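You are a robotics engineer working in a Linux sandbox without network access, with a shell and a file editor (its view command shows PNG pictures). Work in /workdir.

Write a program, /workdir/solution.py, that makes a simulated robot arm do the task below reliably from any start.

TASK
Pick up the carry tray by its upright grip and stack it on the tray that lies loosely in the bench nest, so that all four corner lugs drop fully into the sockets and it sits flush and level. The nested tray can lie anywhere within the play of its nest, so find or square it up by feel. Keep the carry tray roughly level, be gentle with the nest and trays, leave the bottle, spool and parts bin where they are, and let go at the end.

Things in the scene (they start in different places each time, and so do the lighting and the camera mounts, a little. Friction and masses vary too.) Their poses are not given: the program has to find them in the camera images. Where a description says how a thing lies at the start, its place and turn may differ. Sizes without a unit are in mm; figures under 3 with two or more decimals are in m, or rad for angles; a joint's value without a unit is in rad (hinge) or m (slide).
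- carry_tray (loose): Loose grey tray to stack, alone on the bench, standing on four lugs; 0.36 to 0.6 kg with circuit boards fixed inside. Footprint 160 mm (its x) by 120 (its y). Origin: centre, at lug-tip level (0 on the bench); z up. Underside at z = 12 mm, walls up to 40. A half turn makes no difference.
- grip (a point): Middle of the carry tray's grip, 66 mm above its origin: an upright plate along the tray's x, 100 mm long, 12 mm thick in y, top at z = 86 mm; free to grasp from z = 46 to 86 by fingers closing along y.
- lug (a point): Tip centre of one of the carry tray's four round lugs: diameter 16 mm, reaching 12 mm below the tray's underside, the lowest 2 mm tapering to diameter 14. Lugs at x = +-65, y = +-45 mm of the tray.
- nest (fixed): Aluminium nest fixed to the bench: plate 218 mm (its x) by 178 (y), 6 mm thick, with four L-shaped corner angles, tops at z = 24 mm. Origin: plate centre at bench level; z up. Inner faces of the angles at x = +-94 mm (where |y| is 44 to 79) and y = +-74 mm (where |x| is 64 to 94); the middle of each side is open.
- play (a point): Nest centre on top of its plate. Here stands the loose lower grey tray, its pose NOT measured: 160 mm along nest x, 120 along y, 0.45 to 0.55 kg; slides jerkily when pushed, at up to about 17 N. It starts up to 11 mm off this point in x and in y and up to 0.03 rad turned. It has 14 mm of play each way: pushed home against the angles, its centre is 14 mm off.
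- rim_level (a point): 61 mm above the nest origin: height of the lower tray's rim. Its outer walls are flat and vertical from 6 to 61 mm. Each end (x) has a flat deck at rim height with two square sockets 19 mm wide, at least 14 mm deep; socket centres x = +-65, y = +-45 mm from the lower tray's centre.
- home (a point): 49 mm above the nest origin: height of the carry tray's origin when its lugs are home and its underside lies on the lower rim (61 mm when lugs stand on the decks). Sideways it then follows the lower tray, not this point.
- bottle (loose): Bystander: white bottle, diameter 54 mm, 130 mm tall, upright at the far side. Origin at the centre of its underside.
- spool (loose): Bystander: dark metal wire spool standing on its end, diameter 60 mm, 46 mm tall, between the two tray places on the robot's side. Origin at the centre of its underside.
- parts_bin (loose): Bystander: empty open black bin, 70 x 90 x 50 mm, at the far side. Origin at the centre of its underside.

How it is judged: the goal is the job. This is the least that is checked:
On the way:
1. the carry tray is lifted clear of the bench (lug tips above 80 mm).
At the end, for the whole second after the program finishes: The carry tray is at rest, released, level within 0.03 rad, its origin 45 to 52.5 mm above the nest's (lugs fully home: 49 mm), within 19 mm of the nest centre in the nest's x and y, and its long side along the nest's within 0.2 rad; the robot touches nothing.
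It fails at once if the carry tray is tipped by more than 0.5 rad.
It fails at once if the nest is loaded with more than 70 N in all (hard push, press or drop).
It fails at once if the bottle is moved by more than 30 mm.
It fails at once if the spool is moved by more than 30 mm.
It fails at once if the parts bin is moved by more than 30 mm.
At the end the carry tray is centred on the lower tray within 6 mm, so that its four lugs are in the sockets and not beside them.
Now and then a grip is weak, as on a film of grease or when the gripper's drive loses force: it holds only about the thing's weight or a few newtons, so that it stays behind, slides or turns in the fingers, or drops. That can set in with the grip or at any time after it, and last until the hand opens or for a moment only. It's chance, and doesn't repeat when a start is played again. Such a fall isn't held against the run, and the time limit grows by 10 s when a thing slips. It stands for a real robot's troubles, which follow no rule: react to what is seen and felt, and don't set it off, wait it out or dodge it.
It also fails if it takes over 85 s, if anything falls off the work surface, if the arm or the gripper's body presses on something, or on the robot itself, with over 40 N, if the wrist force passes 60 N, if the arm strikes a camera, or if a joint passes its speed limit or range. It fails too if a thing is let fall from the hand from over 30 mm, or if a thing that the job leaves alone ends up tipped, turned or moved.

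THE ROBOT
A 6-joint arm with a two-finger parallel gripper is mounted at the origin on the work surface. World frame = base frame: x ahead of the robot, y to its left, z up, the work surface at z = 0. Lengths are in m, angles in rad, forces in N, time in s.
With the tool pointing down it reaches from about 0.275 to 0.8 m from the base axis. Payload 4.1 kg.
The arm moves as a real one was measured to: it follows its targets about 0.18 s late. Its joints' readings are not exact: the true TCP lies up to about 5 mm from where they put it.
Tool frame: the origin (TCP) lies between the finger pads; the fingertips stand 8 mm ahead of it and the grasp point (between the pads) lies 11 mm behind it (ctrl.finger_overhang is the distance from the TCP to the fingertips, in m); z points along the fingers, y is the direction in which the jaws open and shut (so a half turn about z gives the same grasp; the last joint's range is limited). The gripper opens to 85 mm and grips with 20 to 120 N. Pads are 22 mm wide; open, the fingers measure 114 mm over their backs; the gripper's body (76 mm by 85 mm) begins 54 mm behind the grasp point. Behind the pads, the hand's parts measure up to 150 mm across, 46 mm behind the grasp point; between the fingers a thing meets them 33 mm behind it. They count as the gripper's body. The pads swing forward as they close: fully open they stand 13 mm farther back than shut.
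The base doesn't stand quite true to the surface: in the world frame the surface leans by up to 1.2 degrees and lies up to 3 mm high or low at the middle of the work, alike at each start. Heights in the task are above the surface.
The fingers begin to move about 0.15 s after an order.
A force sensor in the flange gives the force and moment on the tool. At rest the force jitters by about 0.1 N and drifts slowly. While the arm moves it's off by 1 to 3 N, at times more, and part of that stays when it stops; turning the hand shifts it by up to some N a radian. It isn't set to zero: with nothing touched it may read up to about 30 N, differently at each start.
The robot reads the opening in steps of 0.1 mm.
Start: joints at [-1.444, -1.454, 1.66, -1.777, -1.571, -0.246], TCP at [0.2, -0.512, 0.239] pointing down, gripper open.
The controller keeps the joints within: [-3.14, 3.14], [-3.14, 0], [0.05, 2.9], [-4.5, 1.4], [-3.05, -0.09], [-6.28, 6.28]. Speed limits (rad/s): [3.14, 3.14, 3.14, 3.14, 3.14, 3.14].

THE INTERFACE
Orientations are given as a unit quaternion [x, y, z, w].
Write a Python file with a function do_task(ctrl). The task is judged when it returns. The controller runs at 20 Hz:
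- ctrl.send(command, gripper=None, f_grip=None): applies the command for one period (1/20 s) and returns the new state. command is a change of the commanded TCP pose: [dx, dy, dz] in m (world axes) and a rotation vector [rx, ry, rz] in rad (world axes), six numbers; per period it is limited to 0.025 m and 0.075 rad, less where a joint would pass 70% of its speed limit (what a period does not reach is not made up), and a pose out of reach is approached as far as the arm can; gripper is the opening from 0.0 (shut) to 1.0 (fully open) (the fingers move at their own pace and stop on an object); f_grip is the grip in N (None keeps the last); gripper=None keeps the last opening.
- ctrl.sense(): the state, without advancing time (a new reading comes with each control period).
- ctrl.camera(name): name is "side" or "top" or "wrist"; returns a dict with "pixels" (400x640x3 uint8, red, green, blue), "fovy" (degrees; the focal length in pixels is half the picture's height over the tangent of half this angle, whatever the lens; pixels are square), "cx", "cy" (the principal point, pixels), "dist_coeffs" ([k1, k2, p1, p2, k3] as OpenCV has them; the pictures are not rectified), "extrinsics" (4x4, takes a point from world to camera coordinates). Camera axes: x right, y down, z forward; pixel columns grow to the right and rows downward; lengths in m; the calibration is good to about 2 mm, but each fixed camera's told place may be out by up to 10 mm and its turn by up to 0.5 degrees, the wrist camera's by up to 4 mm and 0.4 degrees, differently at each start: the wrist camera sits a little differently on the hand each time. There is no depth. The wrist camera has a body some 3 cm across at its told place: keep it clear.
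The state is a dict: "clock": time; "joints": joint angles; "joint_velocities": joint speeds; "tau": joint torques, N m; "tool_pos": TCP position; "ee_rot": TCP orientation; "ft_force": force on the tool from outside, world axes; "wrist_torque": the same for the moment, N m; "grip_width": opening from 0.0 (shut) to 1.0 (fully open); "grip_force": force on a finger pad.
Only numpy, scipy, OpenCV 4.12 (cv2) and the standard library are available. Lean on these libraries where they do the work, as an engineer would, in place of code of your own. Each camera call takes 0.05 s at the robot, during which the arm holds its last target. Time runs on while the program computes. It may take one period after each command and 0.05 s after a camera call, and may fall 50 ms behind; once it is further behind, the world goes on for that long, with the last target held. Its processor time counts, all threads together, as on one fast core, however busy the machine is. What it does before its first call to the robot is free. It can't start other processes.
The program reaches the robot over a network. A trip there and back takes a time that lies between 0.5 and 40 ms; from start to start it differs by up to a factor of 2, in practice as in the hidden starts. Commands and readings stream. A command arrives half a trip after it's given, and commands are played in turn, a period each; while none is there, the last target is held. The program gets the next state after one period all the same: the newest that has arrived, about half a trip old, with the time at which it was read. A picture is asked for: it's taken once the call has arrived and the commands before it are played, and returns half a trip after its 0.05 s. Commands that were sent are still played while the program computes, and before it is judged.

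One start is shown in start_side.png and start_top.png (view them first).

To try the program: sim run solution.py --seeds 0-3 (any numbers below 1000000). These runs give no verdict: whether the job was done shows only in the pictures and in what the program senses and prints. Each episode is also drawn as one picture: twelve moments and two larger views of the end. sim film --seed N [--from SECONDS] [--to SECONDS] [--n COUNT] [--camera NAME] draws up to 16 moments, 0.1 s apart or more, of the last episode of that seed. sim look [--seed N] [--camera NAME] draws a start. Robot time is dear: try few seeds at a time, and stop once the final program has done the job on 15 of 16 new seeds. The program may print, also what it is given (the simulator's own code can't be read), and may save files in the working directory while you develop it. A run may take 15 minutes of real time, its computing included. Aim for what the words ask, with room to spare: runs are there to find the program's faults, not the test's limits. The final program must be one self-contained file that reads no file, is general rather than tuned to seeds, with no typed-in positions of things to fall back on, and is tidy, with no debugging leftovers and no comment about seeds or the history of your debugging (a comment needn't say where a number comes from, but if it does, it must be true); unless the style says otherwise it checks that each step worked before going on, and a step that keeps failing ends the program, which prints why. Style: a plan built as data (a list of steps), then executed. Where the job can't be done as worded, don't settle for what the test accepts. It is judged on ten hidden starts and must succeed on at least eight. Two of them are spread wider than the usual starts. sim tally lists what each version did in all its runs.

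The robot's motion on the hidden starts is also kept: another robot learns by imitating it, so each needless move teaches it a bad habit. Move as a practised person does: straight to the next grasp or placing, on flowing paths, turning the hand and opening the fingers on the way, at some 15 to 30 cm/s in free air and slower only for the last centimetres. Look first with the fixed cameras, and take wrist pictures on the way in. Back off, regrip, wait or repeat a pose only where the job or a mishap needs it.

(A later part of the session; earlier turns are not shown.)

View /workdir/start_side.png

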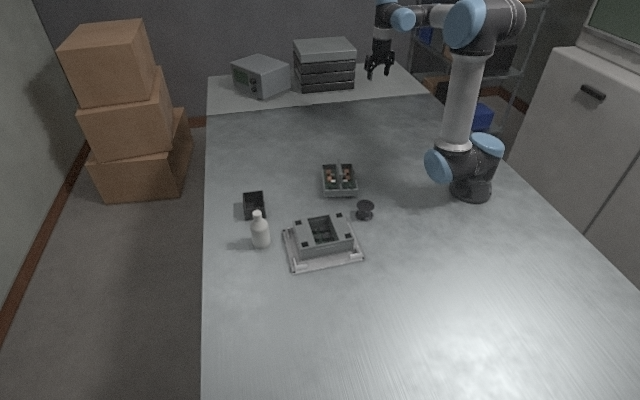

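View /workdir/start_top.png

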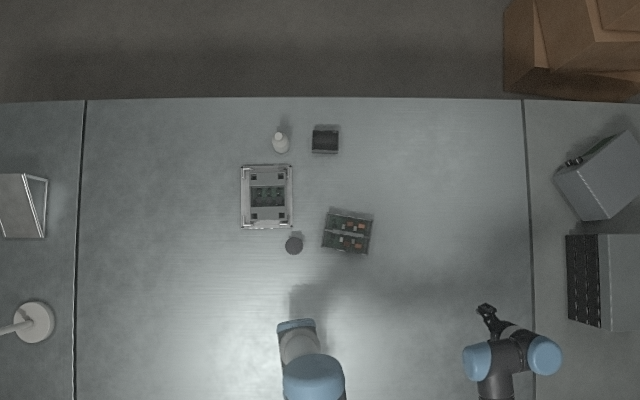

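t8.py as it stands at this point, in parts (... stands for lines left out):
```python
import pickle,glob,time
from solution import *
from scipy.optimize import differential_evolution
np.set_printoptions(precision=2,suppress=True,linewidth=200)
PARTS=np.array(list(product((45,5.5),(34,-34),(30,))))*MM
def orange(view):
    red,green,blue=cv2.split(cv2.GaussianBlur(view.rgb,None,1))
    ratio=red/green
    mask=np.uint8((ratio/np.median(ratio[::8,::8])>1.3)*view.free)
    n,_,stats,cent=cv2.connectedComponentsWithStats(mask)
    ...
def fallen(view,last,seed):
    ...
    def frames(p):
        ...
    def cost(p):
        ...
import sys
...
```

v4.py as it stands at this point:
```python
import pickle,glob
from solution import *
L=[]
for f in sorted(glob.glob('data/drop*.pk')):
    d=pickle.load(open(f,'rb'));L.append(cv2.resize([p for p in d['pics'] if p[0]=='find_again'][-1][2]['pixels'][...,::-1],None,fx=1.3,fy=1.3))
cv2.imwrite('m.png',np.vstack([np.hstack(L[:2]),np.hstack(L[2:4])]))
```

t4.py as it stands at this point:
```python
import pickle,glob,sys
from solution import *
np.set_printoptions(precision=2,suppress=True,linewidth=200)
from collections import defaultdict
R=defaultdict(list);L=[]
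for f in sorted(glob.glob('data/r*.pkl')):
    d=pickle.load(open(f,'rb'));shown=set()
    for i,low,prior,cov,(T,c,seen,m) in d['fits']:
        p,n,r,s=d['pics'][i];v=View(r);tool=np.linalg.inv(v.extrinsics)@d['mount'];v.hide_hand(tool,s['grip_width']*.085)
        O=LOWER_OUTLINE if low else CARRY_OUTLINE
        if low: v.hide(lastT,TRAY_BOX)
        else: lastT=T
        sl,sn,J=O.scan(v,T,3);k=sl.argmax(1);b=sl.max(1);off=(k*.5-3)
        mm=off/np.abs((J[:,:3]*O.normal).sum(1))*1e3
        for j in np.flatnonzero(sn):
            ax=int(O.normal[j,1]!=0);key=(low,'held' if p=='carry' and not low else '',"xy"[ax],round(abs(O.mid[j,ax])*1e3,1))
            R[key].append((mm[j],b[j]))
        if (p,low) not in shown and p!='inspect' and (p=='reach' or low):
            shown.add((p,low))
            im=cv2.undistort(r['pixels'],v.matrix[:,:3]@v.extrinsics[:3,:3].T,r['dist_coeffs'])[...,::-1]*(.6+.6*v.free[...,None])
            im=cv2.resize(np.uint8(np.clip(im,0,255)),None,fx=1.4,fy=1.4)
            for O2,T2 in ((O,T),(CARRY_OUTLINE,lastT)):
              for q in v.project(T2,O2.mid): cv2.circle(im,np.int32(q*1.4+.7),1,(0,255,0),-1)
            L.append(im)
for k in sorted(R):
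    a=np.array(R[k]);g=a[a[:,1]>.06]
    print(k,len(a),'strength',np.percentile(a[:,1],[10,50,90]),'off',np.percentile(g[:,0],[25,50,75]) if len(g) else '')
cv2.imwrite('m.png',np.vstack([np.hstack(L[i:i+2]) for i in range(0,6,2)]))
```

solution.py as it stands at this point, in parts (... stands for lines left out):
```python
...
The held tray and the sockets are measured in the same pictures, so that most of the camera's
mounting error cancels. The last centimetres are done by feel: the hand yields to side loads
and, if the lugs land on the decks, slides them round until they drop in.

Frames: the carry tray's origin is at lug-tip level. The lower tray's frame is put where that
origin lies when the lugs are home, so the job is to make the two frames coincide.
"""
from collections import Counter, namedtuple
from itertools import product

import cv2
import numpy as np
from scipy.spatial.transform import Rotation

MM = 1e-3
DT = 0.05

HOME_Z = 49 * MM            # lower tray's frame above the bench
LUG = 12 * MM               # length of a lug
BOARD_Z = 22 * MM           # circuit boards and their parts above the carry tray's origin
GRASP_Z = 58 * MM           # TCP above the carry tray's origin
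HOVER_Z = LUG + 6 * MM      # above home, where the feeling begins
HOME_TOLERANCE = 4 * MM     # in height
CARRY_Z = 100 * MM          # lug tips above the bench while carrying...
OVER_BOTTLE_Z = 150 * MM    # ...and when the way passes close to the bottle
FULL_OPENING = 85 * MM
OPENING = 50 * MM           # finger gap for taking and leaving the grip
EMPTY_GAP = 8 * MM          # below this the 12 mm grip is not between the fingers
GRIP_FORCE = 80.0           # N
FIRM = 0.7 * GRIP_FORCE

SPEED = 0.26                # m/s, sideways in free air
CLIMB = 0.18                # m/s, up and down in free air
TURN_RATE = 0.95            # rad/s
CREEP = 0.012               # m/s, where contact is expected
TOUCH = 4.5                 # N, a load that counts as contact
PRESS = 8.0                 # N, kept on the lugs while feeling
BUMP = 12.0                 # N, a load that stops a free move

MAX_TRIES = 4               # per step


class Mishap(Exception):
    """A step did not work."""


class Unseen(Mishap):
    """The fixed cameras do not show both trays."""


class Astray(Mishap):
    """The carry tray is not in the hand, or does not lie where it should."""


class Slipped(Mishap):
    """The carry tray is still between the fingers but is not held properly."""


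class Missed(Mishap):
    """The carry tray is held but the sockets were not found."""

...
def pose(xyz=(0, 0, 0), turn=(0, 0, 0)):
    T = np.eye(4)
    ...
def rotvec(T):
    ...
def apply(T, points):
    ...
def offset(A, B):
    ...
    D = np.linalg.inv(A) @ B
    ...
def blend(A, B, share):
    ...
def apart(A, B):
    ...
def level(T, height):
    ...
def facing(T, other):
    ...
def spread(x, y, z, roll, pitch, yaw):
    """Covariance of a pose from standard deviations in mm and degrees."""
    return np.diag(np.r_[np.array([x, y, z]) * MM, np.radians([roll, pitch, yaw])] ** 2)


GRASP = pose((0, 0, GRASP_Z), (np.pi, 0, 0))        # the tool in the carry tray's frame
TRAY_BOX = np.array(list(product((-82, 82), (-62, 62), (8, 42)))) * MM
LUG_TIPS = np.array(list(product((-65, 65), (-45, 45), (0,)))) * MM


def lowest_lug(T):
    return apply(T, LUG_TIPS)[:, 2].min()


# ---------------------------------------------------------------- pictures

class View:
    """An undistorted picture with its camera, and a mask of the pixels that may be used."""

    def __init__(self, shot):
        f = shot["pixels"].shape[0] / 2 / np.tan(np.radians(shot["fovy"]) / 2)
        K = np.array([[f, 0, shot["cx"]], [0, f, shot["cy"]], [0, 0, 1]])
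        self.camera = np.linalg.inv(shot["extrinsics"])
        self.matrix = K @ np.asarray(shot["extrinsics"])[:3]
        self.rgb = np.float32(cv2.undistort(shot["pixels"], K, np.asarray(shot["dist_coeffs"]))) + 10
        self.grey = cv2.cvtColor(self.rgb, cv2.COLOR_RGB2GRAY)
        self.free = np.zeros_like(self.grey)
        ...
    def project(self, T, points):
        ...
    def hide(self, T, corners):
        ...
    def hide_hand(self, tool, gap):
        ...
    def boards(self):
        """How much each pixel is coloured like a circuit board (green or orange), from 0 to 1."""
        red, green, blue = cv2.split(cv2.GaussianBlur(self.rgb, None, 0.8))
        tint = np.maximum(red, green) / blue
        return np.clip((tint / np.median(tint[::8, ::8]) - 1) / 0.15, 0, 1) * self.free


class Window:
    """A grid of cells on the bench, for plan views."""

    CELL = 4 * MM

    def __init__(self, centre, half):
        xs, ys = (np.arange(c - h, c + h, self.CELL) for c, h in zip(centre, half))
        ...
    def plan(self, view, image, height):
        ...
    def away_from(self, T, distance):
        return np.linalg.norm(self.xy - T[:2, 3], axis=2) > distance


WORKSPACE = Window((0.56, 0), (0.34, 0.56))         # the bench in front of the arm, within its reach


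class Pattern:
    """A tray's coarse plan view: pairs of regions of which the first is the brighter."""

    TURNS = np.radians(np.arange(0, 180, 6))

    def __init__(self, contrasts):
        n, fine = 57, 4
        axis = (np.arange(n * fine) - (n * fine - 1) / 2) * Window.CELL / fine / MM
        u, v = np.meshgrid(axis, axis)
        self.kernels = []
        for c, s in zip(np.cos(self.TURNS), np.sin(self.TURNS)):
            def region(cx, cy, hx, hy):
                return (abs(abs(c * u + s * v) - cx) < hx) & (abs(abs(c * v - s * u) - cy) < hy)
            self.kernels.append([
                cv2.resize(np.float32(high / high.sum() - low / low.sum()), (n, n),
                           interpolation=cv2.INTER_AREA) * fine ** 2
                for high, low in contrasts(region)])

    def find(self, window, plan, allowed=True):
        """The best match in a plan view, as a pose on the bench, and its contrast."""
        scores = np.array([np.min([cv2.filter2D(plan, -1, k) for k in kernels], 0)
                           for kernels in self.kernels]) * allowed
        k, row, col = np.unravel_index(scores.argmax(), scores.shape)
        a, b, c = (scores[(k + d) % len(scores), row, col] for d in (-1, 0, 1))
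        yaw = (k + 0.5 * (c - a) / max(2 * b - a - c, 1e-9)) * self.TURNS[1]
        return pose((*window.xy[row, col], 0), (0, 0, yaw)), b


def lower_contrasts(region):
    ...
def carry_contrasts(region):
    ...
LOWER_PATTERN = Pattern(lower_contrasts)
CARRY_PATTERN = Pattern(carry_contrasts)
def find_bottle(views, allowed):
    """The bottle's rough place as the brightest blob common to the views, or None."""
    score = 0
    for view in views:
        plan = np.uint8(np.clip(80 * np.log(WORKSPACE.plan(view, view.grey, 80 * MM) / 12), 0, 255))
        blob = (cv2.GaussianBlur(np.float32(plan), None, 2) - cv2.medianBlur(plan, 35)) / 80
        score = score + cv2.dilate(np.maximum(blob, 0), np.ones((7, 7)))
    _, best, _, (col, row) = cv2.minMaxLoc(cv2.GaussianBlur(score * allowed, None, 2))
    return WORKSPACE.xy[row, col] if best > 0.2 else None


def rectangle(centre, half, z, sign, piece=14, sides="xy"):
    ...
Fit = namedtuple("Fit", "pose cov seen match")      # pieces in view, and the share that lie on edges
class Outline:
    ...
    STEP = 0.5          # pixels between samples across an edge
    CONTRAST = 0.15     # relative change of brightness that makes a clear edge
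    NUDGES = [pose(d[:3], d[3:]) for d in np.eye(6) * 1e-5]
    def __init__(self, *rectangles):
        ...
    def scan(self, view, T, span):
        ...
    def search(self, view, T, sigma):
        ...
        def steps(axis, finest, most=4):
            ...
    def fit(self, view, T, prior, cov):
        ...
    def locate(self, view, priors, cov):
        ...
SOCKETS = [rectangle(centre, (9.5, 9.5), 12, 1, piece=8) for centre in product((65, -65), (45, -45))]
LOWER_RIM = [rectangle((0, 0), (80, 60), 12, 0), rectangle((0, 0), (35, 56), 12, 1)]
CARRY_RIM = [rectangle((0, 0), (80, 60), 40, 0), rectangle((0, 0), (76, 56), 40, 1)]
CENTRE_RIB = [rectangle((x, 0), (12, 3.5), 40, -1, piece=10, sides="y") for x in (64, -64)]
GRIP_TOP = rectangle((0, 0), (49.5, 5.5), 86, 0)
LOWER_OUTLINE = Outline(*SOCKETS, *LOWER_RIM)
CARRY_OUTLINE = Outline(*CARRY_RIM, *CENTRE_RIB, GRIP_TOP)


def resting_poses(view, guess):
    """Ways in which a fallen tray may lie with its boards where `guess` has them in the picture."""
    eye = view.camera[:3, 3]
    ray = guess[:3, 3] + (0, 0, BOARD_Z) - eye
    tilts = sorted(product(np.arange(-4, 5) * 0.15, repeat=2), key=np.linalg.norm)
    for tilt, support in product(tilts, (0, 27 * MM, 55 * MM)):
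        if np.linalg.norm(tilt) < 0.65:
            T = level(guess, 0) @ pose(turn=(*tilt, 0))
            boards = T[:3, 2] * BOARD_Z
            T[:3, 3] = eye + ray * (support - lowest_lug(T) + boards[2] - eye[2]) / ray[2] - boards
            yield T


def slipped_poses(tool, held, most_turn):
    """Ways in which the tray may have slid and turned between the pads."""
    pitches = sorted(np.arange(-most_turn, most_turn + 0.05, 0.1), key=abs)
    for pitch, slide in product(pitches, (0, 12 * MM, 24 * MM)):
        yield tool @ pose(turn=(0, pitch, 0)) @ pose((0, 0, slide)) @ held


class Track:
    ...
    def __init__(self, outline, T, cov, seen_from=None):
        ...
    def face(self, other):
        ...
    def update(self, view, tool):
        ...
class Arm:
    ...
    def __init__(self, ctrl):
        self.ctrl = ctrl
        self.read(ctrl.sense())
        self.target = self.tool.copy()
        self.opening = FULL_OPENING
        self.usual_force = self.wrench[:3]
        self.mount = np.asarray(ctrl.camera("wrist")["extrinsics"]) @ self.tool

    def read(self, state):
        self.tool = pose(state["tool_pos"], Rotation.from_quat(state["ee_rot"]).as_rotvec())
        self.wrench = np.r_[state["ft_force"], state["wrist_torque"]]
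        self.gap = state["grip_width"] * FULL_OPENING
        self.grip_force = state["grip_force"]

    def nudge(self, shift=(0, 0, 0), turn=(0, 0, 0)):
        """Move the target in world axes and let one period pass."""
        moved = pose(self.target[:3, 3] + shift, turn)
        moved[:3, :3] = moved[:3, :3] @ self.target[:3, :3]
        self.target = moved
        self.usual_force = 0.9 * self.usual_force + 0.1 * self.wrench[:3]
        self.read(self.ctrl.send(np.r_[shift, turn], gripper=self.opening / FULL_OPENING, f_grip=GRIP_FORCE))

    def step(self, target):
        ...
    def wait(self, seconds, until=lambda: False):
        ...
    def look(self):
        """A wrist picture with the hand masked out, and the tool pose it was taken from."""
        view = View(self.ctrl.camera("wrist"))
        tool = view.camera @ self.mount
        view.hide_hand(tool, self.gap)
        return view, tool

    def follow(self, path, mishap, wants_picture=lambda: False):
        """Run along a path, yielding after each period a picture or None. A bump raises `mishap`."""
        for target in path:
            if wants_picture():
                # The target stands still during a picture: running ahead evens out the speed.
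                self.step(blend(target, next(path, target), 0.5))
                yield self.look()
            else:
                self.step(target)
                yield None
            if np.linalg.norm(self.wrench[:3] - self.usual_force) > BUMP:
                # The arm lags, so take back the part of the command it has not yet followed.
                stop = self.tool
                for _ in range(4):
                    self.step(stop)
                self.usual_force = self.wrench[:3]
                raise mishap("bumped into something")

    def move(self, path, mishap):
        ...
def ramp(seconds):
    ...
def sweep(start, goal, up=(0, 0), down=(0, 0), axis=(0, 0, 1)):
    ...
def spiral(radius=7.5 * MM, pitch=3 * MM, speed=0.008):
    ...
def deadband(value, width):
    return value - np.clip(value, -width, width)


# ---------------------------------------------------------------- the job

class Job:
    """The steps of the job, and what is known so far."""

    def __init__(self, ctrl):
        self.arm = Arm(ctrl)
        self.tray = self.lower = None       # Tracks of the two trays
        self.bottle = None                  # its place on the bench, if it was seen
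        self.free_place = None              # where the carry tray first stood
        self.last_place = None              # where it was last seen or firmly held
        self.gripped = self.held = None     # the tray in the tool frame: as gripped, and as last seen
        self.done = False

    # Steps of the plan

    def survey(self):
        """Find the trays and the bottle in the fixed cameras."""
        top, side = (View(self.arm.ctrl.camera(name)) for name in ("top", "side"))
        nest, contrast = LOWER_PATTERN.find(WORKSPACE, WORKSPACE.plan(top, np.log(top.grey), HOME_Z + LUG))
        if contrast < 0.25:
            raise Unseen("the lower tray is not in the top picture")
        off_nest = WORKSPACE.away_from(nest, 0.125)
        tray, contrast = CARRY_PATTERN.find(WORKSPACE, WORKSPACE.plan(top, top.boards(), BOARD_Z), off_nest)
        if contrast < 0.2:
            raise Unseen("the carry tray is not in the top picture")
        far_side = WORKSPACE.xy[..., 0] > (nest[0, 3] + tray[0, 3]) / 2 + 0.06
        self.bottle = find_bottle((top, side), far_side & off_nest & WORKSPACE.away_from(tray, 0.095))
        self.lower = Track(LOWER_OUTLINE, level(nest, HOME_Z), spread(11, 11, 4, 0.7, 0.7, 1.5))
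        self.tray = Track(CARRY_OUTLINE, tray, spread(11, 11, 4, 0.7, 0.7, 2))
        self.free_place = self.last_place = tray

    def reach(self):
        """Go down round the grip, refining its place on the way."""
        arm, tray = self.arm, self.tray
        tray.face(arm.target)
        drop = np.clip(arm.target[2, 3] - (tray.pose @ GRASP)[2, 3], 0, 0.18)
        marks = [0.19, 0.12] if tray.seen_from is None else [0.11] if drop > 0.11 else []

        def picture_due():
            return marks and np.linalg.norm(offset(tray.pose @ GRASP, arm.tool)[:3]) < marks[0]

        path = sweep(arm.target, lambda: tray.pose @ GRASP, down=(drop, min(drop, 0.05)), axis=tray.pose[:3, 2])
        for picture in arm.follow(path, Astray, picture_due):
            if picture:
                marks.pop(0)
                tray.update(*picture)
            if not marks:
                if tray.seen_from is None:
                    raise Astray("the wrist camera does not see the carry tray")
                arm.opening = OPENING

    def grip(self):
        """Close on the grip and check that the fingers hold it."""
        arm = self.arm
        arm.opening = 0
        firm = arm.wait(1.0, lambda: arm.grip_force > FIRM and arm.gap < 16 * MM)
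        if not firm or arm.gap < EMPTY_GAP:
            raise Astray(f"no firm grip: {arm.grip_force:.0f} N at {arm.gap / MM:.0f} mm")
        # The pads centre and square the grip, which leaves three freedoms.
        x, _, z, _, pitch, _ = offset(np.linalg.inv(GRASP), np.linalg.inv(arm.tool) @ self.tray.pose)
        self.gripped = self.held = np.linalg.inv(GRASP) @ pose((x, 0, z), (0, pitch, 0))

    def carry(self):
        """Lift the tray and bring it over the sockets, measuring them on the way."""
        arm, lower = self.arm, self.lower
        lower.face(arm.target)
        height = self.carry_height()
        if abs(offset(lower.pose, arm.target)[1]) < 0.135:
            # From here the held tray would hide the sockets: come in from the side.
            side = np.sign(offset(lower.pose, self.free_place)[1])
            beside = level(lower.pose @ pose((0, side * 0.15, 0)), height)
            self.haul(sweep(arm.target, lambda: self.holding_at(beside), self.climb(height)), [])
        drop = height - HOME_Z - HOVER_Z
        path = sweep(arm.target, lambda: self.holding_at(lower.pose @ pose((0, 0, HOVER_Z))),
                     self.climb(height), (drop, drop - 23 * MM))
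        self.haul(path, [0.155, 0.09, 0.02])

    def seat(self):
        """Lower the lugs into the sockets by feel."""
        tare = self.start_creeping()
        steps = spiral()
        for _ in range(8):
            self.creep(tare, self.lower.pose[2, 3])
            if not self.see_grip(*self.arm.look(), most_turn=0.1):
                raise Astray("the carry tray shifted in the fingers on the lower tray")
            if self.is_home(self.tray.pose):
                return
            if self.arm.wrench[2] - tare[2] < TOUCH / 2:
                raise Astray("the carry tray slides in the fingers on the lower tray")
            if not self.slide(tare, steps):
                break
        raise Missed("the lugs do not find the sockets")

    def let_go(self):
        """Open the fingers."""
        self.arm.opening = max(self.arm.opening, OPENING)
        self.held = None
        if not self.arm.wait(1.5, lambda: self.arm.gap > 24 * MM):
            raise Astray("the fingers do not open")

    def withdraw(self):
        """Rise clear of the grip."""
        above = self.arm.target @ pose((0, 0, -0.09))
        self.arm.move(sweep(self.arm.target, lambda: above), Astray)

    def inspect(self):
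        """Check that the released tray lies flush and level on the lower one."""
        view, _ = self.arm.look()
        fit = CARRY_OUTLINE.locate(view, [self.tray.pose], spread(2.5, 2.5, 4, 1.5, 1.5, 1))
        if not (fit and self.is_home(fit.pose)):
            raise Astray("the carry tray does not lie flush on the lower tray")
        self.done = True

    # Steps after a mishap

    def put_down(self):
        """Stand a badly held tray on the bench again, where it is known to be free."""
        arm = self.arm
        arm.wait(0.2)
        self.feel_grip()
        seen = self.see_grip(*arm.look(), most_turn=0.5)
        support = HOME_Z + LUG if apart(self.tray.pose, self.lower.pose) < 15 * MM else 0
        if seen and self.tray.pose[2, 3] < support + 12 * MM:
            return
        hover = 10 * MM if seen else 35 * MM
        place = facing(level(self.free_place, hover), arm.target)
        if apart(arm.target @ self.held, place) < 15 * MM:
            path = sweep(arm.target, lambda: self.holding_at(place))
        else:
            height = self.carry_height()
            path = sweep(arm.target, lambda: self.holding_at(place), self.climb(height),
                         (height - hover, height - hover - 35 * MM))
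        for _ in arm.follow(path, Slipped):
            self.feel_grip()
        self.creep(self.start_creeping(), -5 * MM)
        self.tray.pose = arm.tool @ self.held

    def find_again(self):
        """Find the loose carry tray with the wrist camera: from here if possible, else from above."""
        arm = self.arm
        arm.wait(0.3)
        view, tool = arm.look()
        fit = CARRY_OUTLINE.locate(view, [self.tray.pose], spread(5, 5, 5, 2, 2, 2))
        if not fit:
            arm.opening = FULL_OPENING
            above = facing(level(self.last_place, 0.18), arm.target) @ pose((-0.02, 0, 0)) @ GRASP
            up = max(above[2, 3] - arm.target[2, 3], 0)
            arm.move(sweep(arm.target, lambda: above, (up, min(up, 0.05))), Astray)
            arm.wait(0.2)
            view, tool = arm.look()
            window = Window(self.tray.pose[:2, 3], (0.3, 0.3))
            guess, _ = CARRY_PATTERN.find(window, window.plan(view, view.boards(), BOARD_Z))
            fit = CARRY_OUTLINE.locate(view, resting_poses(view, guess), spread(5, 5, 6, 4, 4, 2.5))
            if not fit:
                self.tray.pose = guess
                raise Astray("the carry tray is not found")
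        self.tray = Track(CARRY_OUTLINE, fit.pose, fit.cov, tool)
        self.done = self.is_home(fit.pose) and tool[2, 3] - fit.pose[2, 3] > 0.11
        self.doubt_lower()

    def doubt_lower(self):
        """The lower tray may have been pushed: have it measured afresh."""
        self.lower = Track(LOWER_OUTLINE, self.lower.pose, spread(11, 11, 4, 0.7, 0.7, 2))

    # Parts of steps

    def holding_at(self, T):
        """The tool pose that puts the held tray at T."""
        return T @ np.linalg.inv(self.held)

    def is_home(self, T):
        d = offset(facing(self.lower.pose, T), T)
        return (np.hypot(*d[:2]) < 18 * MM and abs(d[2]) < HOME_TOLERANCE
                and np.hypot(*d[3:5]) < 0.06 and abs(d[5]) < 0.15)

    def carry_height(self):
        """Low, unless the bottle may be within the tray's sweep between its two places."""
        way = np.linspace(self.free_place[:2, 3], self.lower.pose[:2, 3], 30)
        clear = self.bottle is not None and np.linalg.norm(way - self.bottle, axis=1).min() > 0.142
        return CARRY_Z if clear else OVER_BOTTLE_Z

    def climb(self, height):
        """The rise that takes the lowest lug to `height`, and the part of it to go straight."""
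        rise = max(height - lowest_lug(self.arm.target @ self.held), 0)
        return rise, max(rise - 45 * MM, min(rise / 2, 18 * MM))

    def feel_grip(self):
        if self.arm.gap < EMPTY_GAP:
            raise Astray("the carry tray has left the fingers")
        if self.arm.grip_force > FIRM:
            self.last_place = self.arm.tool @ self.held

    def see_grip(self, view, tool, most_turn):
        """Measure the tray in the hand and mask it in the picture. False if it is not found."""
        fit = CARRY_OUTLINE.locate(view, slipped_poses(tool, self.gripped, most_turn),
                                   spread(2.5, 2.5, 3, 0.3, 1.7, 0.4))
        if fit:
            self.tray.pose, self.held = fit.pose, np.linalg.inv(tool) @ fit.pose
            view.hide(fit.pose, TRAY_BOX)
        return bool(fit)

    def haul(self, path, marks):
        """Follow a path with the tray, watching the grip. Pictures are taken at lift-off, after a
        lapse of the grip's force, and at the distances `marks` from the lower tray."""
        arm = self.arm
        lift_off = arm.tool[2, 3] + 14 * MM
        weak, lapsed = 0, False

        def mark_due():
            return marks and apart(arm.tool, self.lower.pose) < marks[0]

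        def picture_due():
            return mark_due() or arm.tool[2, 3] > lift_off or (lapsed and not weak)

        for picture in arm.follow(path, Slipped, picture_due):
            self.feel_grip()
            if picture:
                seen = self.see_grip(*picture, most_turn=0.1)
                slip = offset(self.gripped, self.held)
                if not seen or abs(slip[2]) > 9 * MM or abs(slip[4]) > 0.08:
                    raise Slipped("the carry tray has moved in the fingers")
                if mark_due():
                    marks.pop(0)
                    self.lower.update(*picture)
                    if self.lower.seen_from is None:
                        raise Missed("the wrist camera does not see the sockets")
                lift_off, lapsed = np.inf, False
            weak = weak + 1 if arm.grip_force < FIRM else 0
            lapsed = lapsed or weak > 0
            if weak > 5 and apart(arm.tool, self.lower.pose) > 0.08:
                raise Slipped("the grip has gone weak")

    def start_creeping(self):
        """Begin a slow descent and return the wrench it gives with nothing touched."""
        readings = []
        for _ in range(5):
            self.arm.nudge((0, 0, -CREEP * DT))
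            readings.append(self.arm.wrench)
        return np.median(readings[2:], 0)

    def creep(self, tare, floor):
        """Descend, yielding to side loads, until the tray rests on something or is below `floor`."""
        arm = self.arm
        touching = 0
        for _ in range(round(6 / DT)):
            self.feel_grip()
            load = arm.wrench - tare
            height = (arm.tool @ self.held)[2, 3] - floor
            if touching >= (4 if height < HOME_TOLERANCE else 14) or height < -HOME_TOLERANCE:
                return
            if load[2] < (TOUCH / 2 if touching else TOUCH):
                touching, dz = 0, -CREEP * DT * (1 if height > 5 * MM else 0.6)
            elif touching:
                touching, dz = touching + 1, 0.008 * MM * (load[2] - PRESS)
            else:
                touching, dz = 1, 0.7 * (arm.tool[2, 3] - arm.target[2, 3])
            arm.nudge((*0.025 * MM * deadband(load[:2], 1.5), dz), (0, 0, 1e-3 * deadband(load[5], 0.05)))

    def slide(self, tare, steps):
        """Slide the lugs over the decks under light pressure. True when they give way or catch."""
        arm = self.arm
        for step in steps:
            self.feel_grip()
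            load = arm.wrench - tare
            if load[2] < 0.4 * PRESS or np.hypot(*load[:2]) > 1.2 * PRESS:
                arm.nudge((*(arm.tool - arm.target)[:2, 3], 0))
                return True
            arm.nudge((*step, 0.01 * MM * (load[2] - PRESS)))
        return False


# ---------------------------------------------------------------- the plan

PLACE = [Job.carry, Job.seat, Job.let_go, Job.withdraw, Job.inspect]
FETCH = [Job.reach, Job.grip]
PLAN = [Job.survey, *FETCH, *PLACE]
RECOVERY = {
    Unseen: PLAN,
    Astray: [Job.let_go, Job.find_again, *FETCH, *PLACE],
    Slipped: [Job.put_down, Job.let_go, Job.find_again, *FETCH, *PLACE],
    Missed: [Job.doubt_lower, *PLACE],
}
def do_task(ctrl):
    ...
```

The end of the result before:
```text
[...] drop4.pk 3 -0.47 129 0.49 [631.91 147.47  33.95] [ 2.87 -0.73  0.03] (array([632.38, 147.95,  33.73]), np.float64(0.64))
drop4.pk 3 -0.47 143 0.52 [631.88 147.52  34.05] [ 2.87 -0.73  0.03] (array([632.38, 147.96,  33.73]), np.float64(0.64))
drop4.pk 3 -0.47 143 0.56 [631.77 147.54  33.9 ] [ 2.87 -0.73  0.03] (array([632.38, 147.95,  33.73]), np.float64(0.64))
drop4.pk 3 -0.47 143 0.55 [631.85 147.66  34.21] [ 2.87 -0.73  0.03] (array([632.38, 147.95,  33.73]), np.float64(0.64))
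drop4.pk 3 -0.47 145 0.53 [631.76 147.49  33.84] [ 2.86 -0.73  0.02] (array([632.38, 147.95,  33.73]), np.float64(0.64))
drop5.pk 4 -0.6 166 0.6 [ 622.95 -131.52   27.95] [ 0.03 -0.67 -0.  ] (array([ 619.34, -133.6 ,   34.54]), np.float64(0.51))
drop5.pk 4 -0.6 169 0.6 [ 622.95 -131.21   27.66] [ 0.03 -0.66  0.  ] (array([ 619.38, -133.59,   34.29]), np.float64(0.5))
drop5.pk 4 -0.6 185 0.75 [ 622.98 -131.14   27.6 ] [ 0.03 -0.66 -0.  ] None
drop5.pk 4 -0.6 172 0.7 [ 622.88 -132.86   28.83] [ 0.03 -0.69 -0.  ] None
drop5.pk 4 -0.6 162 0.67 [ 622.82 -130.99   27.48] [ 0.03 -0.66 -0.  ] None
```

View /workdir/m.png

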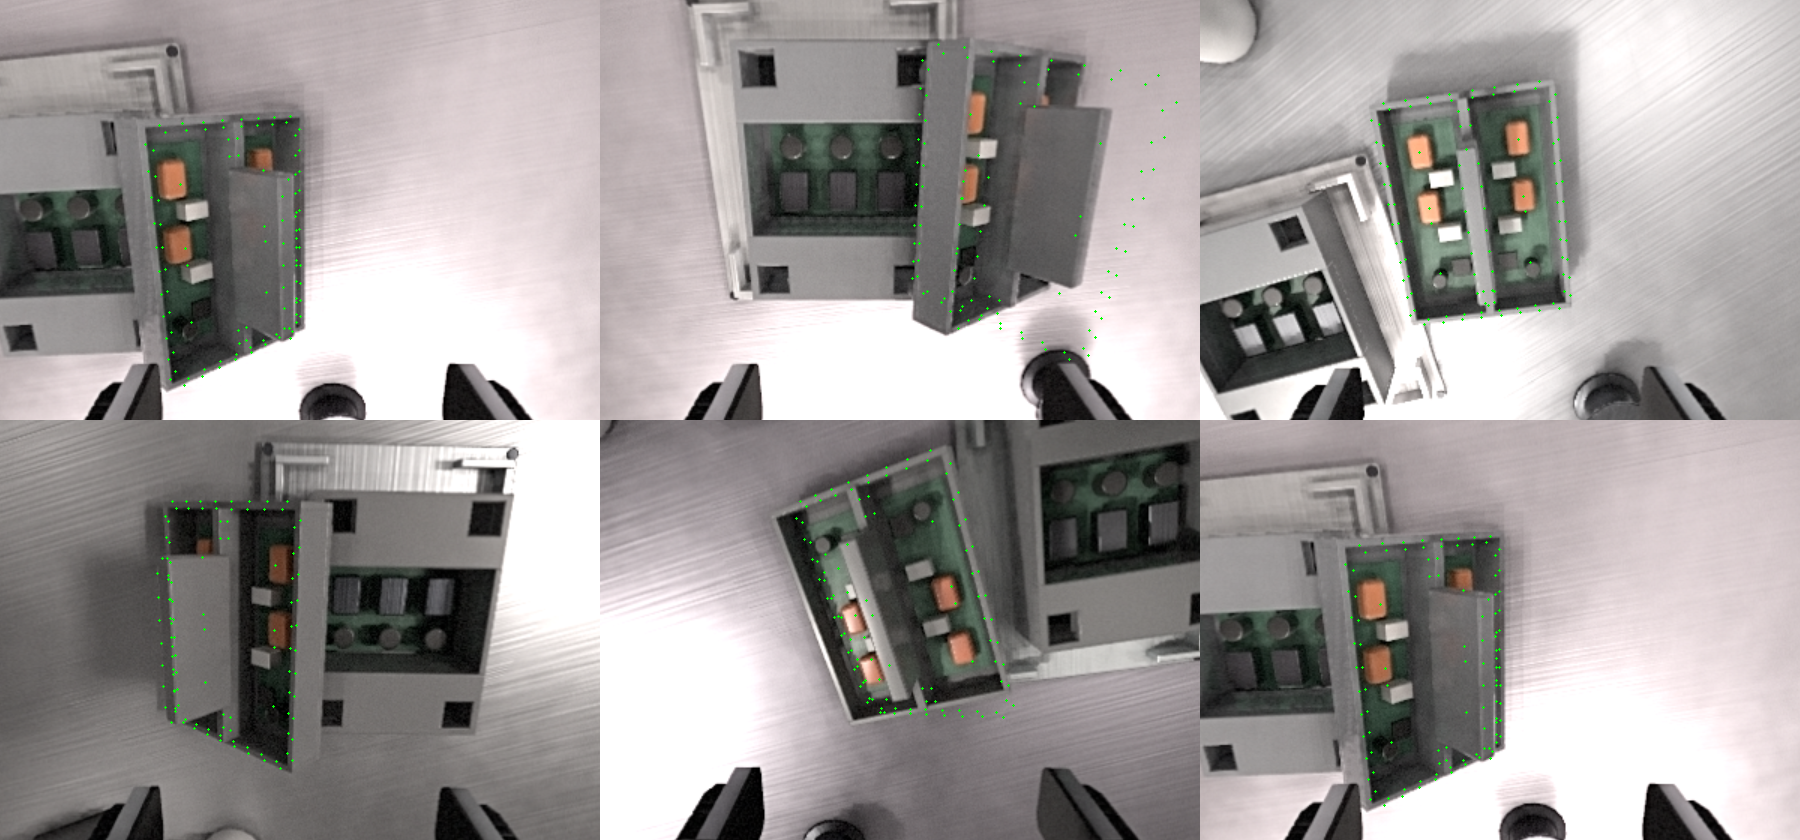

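```bash
cd /workdir; OMP_NUM_THREADS=1 OPENBLAS_NUM_THREADS=1 python3 t8.py 25 250 rand1bin 1
```

View /workdir/m.png

```text
drop1.pk 3 -0.7 104 0.31 [546.8  118.05  37.8 ] [-0.17  0.72  0.03] (array([546.79, 118.61,  36.13]), np.float64(0.58))
drop1.pk 3 -0.7 102 0.33 [546.62 118.01  37.07] [-0.17  0.72  0.03] (array([546.66, 118.45,  35.79]), np.float64(0.55))
drop1.pk 3 -0.7 99 0.31 [546.75 117.92  36.93] [-0.16  0.72  0.02] (array([546.75, 118.56,  36.02]), np.float64(0.57))
drop1.pk 3 -0.7 104 0.34 [546.83 117.97  37.15] [-0.16  0.72  0.03] (array([546.78, 118.6 ,  36.09]), np.float64(0.58))
drop1.pk 3 -0.7 117 0.46 [546.72 118.15  37.53] [-0.16  0.72  0.03] (array([546.79, 118.61,  36.13]), np.float64(0.58))
drop1.pk 2 -0.56 157 0.56 [546.67 119.7   38.18] [-0.16  0.75  0.01] None
drop1.pk 2 -0.56 182 0.65 [546.45 119.54  38.16] [-0.17  0.75  0.01] None
drop1.pk 2 -0.56 172 0.62 [546.59 119.6   37.9 ] [-0.16  0.75  0.01] None
drop1.pk 2 -0.56 161 0.59 [546.48 119.68  38.84] [-0.16  0.75  0.01] None
drop1.pk 2 -0.56 204 0.75 [546.57 119.92  38.59] [-0.16  0.75  0.01] None
drop2.pk 4 -0.86 94 0.36 [592.01 -16.66   1.51] [-0.47 -0.   -0.02] (array([591.55, -16.4 ,   2.3 ]), np.float64(0.76))
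drop2.pk 4 -0.86 87 0.31 [592.13 -16.7    1.46] [-0.47 -0.   -0.02] (array([591.53, -16.43,   2.3 ]), np.float64(0.76))
drop2.pk 4 -0.86 92 0.33 [592.45 -16.58   1.76] [-0.47  0.   -0.02] (array([591.56, -16.38,   2.3 ]), np.float64(0.76))
drop2.pk 4 -0.86 90 0.34 [592.45 -16.64   1.47] [-0.47  0.   -0.02] (array([591.56, -16.37,   2.29]), np.float64(0.75))
drop2.pk 4 -0.86 86 0.33 [592.52 -16.56   1.85] [-0.47  0.   -0.02] (array([591.56, -16.38,   2.3 ]), np.float64(0.76))
drop4.pk 3 -0.68 98 0.35 [632.52 148.7   34.2 ] [ 2.87 -0.75  0.03] (array([632.41, 147.95,  33.65]), np.float64(0.64))
drop4.pk 3 -0.68 105 0.39 [632.22 148.9   34.87] [ 2.87 -0.76  0.03] (array([632.39, 147.96,  33.72]), np.float64(0.64))
drop4.pk 3 -0.68 104 0.4 [632.75 148.5   32.79] [ 2.84 -0.75  0.02] (array([632.4 , 147.95,  33.67]), np.float64(0.64))
drop4.pk 3 -0.68 114 0.46 [633.14 148.6   33.89] [ 2.85 -0.75  0.03] (array([632.4 , 147.95,  33.68]), np.float64(0.64))
drop4.pk 3 -0.68 102 0.4 [632.96 148.63  33.22] [ 2.84 -0.76  0.02] (array([632.4 , 147.95,  33.68]), np.float64(0.64))
drop5.pk 4 -0.83 130 0.56 [ 619.49 -112.9    11.97] [ 0.03 -0.24 -0.02] (array([ 617.88, -113.96,   12.61]), np.float64(0.76))
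drop5.pk 4 -0.83 129 0.52 [ 619.59 -113.32   12.37] [ 0.03 -0.24 -0.02] (array([ 617.89, -113.96,   12.62]), np.float64(0.76))
drop5.pk 4 -0.83 135 0.55 [ 619.65 -113.3    12.41] [ 0.03 -0.24 -0.02] (array([ 617.89, -113.96,   12.62]), np.float64(0.76))
drop5.pk 4 -0.82 98 0.4 [ 617.93 -113.96   13.87] [ 0.03 -0.25  0.  ] (array([ 617.88, -113.96,   12.62]), np.float64(0.76))
drop5.pk 4 -0.83 104 0.43 [ 617.84 -113.8    13.76] [ 0.03 -0.25  0.  ] (array([ 617.88, -113.96,   12.62]), np.float64(0.76))
```

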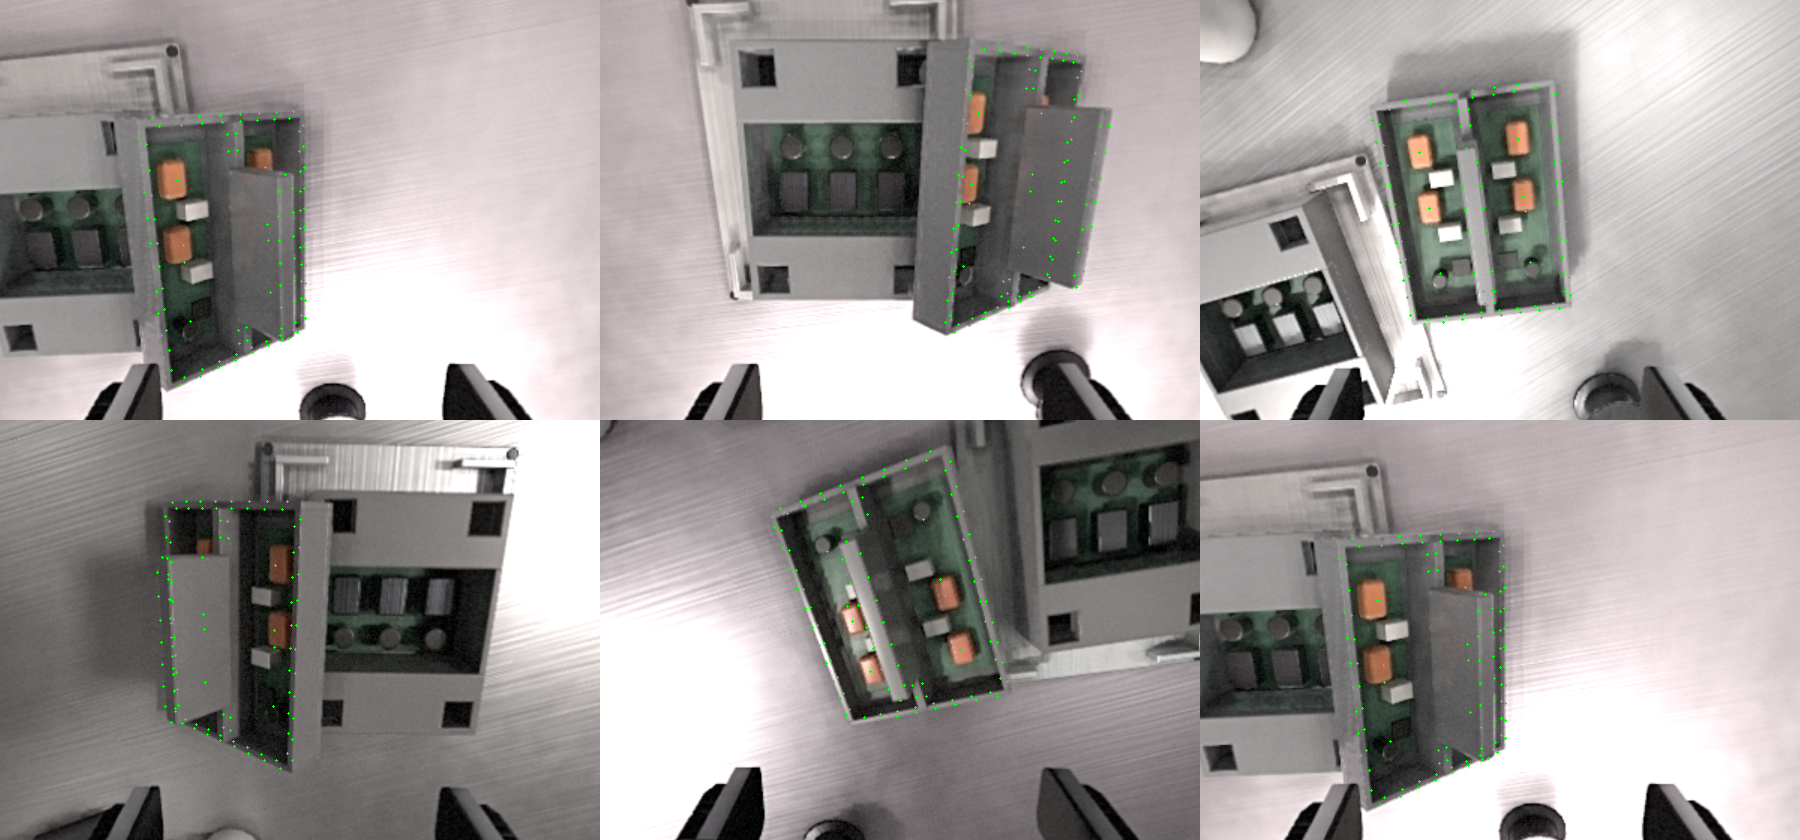

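```bash
cd /workdir; python3 - <<'E'
s=open('solution.py').read()
def rep(a,b):
    global s
    assert s.count(a)==1,(a,s.count(a));s=s.replace(a,b)
def cut(a,b,new):
    global s
    i=s.index(a);j=s.index(b,i);s=s[:i]+new+s[j:]
rep("from collections import Counter, namedtuple","from collections import Counter, deque, namedtuple")
rep("from scipy.spatial","from scipy.optimize import differential_evolution\nfrom scipy.spatial")
rep("GRIP_FORCE = 80.0 ","GRIP_FORCE = 50.0 ")
rep("BUMP = 12.0","BUMP = 15.0")
rep("MAX_TRIES = 4","MAX_TRIES = 5")
rep('''class Slipped(Mishap):''','''class Lapsed(Mishap):
    """The fingers have lost force, perhaps only for a moment."""


class Slipped(Mishap):''')
rep('''LUG_TIPS = np.array(list(product((-65, 65), (-45, 45), (0,)))) * MM
''','''LUG_TIPS = np.array(list(product((-65, 65), (-45, 45), (0,)))) * MM
ORANGE_PARTS = np.array(list(product((5.5, 45), (-34, 34), (30,)))) * MM     # on the tray's boards
''')
rep('''        return np.clip((tint / np.median(tint[::8, ::8]) - 1) / 0.15, 0, 1) * self.free
''','''        return np.clip((tint / np.median(tint[::8, ::8]) - 1) / 0.15, 0, 1) * self.free

    def orange_parts(self):
        """Pixel centres of the small orange blobs."""
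        red, green, _ = cv2.split(cv2.GaussianBlur(self.rgb, None, 1))
        orange = red / green > 1.3 * np.median(red / green)
        _, _, stats, centres = cv2.connectedComponentsWithStats(np.uint8(orange * self.free))
        area = stats[:, cv2.CC_STAT_AREA]
        return centres[(area > 30) & (area < 1500)]
''')
cut('class Window:','class Pattern:','''def plan_view(view, image, height):
    """Resample an image of `view` on the cells of the bench, at `height`."""
    uv = view.project(pose((0, 0, height)), np.dstack([BENCH, 0 * BENCH[..., 0]]))
    return cv2.remap(image, np.float32(uv), None, cv2.INTER_LINEAR, borderMode=cv2.BORDER_REPLICATE)


def away_from(T, distance):
    return np.linalg.norm(BENCH - T[:2, 3], axis=2) > distance


''')
rep('''# ---------------------------------------------------------------- pictures

''','''# ---------------------------------------------------------------- pictures

CELL = 4 * MM       # of a grid on the bench that covers the arm's reach in front of it
BENCH = np.dstack(np.meshgrid(np.arange(0.22, 0.9, CELL), np.arange(-0.56, 0.56, CELL)))


''')
rep("Window.CELL","CELL")
rep("def find(self, window, plan, allowed=True)","def find(self, plan, allowed=True)")
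rep("window.xy[row, col]","BENCH[row, col]")
rep("WORKSPACE.plan(view, view.grey","plan_view(view, view.grey")
rep("WORKSPACE.xy[row, col]","BENCH[row, col]")
s=s.replace("WORKSPACE, WORKSPACE.plan(","plan_view(").replace("WORKSPACE.away_from","away_from").replace("WORKSPACE.xy","BENCH")
cut('def resting_poses','def slipped_poses','''def find_fallen(view, last_place):
    """The rough pose of a loose carry tray that may lean any way, or None.

    Searches all six freedoms for the pose that lays its edges and orange parts on the picture.
    """
    blobs = view.orange_parts()
    if not len(blobs):
        return None
    eye = view.camera[:3, 3]
    ray = np.linalg.solve(view.matrix[:, :3], np.r_[np.median(blobs, 0), 1])
    anchor = eye + ray * (HOME_Z - eye[2]) / ray[2]
    heading = Rotation.from_matrix(level(last_place, 0)[:3, :3])
    log = cv2.GaussianBlur(np.log(view.grey), None, 1)
    gradient = np.dstack([cv2.Sobel(log, -1, *d) * view.free / 8 for d in ((1, 0), (0, 1))])
    sign, n = CARRY_OUTLINE.sign, len(CARRY_OUTLINE.sign)
    points = np.r_[CARRY_OUTLINE.points[:, 2], CARRY_OUTLINE.points[:, 6], ORANGE_PARTS, ORANGE_PARTS * (-1, 1, 1)]

    def frames(p):
        """Poses from columns of: x and y from the anchor, height of the lowest lug, yaw, roll, pitch."""
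        T = np.tile(np.eye(4), (p.shape[1], 1, 1))
        T[:, :3, :3] = (heading * Rotation.from_euler("ZXY", p[3:].T)).as_matrix()
        T[:, :3, 3] = np.c_[anchor[:2] + p[:2].T, p[2] - (T[:, 2, :3] @ LUG_TIPS.T).min(1)]
        return T

    def cost(p):
        q = np.c_[points, np.ones(len(points))] @ (view.matrix @ frames(p)).transpose(0, 2, 1)
        a, b, parts = np.split(np.float32(q[..., :2] / q[..., 2:]), [n, 2 * n], 1)
        outward = (b - a)[..., ::-1] * (-1, 1) / np.linalg.norm(b - a, axis=2, keepdims=True)
        slope = np.sum(sum(cv2.remap(gradient, uv, None, cv2.INTER_LINEAR) for uv in (a, b)) * outward, 2)
        edges = np.tanh(np.where(sign == 0, abs(slope), np.maximum(slope * sign, 0)) / Outline.CONTRAST)
        misses = np.linalg.norm(parts[:, :, None] - blobs, axis=3).reshape(len(q), 2, 4, -1).min(2)
        return np.clip(misses - 4, 0, 80).mean(2).min(1) / 40 - edges.mean(1)

    bounds = [(-0.08, 0.08), (-0.08, 0.08), (-0.005, 0.07), (-1.6, 1.6), (-1, 1), (-0.8, 0.8)]
    best = differential_evolution(cost, bounds, strategy="rand1bin", popsize=30, maxiter=300, tol=0.003,
                                  mutation=(0.3, 0.8), recombination=0.95, rng=0, polish=False,
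                                  vectorized=True, updating="deferred")
    return frames(best.x[:, None])[0] if best.fun < -0.45 else None


''')
# arm: recent wrenches
rep('''        self.read(ctrl.sense())
''','''        self.recent = deque(maxlen=12)      # wrenches
        self.read(ctrl.sense())
''')
rep("        self.usual_force = self.wrench[:3]\n        self.mount","        self.mount")
rep('''        self.gap = state''','''        self.recent.append(self.wrench)
        self.gap = state''')
rep("        self.usual_force = 0.9 * self.usual_force + 0.1 * self.wrench[:3]\n","")
rep('''    def nudge(self''','''    def usual_wrench(self, periods):
        return np.median(list(self.recent)[-periods:], 0)

    def nudge(self''')
cut("            if np.linalg.norm(self.wrench[:3] - self.usual_force)","    def move(",'''            if np.linalg.norm((self.wrench - self.usual_wrench(12))[:3]) > BUMP:
                # The arm lags: take back what it has not yet followed, and a little more.
                lead = self.target[:3, 3] - self.tool[:3, 3]
                stop = pose(-lead * 0.2) @ self.tool
                for _ in range(8):
                    self.step(stop)
                raise mishap("bumped into something")

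''')
rep("marks = [0.19, 0.12] if tray.seen_from is None else [0.11] if drop > 0.11 else []","marks = [1.05 * drop, 0.67 * drop] if drop > 0.09 else []")
cut("    def carry(self):","    def seat(",'''    def carry(self):
        """Lift the tray and bring it over the sockets, measuring them on the way."""
        arm, lower = self.arm, self.lower
        lower.face(arm.target)
        height = self.carry_height()
        if lower.seen_from is None and abs(offset(lower.pose, arm.target)[1]) < 0.135:
            # From here the held tray would hide the sockets: come in from the side.
            side = np.sign(offset(lower.pose, self.free_place)[1])
            beside = level(lower.pose @ pose((0, side * 0.15, 0)), height)
            self.haul(sweep(arm.target, lambda: self.holding_at(beside), self.climb(height)), [])
        elif apart(arm.target, lower.pose) < 0.03:
            height = HOME_Z + HOVER_Z + 8 * MM
        drop = height - HOME_Z - HOVER_Z
        path = sweep(arm.target, lambda: self.holding_at(lower.pose @ pose((0, 0, HOVER_Z))),
                     self.climb(height), (drop, max(drop - 23 * MM, 8 * MM)))
        self.haul(path, [0.155, 0.09, 0.02])

''')
rep("        tare = self.start_creeping()\n","        tare = self.arm.usual_wrench(4)\n")
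rep("self.creep(self.start_creeping(), -5 * MM)","self.creep(arm.usual_wrench(4), -5 * MM)")
cut("    def start_creeping","    def creep(","")
rep('''    def put_down(self):''','''    def check_grip(self):
        """Stop, and see whether the tray is still held well enough to go on."""
        arm = self.arm
        arm.nudge((0, 0, np.clip(arm.tool[2, 3] - arm.target[2, 3], 0, 0.024)))
        firm = arm.wait(0.3, lambda: arm.grip_force > FIRM)
        self.feel_grip()
        self.require_held(arm.look())
        if not firm and apart(arm.target, self.lower.pose) > 0.1:
            raise Slipped("the grip stays weak")

    def put_down(self):''')
cut("    def find_again(self):","    def doubt_lower",'''    def find_again(self):
        """Find the loose carry tray with the wrist camera: from here if possible, else from above."""
        arm = self.arm
        arm.wait(0.2)
        self.tray = Track(CARRY_OUTLINE, self.tray.pose, spread(5, 5, 5, 2, 2, 2))
        self.tray.update(*arm.look())
        if self.tray.seen_from is None:
            arm.opening = FULL_OPENING
            above = facing(level(self.last_place, 0.18), arm.target) @ pose((-0.02, 0, 0)) @ GRASP
            up = max(above[2, 3] - arm.target[2, 3], 0)
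            arm.move(sweep(arm.target, lambda: above, (up, min(up, 0.05))), Astray)
            view, tool = arm.look()
            rough = find_fallen(view, self.last_place)
            if rough is None:
                # Next time, look from nearer to where it first stood.
                self.last_place = blend(self.last_place, facing(self.free_place, self.last_place), 0.4)
                raise Astray("the carry tray is not found")
            self.tray = Track(CARRY_OUTLINE, rough, spread(4, 4, 5, 3, 3, 2))
            self.tray.update(view, tool)
        self.last_place = self.tray.pose
        self.doubt_lower()
        if self.is_home(self.tray.pose):
            if arm.target[2, 3] < self.tray.pose[2, 3] + GRASP_Z + 0.06:
                self.withdraw()
            self.done = True

''')
cut("    def haul(self","    def creep(",'''    def require_held(self, picture):
        seen = self.see_grip(*picture, most_turn=0.1)
        slip = offset(self.gripped, self.held)
        if not seen or abs(slip[2]) > 12 * MM or abs(slip[4]) > 0.08:
            raise Slipped("the carry tray has moved in the fingers")

    def haul(self, path, marks):
        """Follow a path with the tray, watching the grip. Pictures are taken at lift-off and at
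        the distances `marks` from the lower tray."""
        arm = self.arm
        lift_off = arm.tool[2, 3] + 14 * MM
        was_firm = arm.grip_force > FIRM

        def mark_due():
            return marks and apart(arm.tool, self.lower.pose) < marks[0]

        for picture in arm.follow(path, Slipped, lambda: mark_due() or arm.tool[2, 3] > lift_off):
            self.feel_grip()
            if was_firm and arm.grip_force < FIRM:
                raise Lapsed(f"the grip fell to {arm.grip_force:.0f} N")
            if picture:
                lift_off = np.inf
                self.require_held(picture)
                if mark_due():
                    while mark_due():
                        marks.pop(0)
                    self.lower.update(*picture)
                    if self.lower.seen_from is None:
                        raise Missed("the wrist camera does not see the sockets")

''')
rep("    Slipped: [","    Lapsed: [Job.check_grip, *PLACE],\n    Slipped: [")
open('solution.py','w').write(s)
E
cat > t9.py <<'E'
import pickle,glob,time
from solution import *
np.set_printoptions(precision=2,suppress=True,linewidth=200)
for f in sorted(glob.glob('data/drop*.pk')):
    d=pickle.load(open(f,'rb'))
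    P=[p for p in d['pics'] if p[0]=='find_again']
    for p,n,r,s in (P[1:] if len(P)>3 else P[-1:]):
        v=View(r);tool=v.camera@d['mount'];v.hide_hand(tool,s['grip_width']*.085)
        t=time.process_time();T=find_fallen(v,tool);t=time.process_time()-t
        print(f,round(t,2),None if T is None else (T[:3,3]*1e3,Rotation.from_matrix(T[:3,:3]).as_euler('ZXY')))
for f in sorted(glob.glob('data/r*.pkl')):
    d=pickle.load(open(f,'rb'));F=np.array([s['ft_force'] for p,c,g,s in d['log']])
    print(f,round(max(np.linalg.norm(F[i]-np.median(F[max(0,i-11):i+1],0)) for i,l in enumerate(d['log']) if l[0] in('reach','carry','withdraw')),1),end='; ')
E
OMP_NUM_THREADS=1 OPENBLAS_NUM_THREADS=1 python3 t9.py
```

```text
data/drop1.pk 0.41 (array([546.91, 117.9 ,  37.32]), array([-0.16,  0.72,  0.02]))
data/drop1.pk 0.44 (array([546.65, 118.05,  37.22]), array([-0.17,  0.72,  0.04]))
data/drop1.pk 0.76 (array([546.53, 119.28,  37.28]), array([-0.17,  0.74,  0.01]))
data/drop1.pk 0.86 (array([546.56, 119.45,  38.04]), array([-0.17,  0.75,  0.01]))
data/drop1.pk 0.83 (array([546.04, 115.93,  36.16]), array([-0.15,  0.69, -0.01]))
data/drop1.pk 0.95 (array([545.99, 115.84,  36.  ]), array([-0.15,  0.69, -0.  ]))
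data/drop1.pk 0.79 (array([546.58, 118.26,  36.12]), array([-0.16,  0.73,  0.01]))
data/drop2.pk 0.43 (array([592.28, -16.65,   1.18]), array([-0.47, -0.  , -0.02]))
data/drop4.pk 0.55 (array([632.61, 148.78,  34.56]), array([ 2.87, -0.76,  0.03]))
data/drop5.pk 0.51 (array([ 618.23, -115.12,    8.68]), array([ 0.03, -0.27,  0.  ]))
data/r0370.pkl 6.6; data/r2131.pkl 7.3; data/r3171.pkl 6.7; data/r4033.pkl 7.1; data/r4567.pkl 6.9; data/r5359.pkl 5.2; data/r6138.pkl 6.4; data/r7684.pkl 6.2; data/r8078.pkl 5.5; data/r8695.pkl 6.9; data/r9519.pkl 5.1;
```

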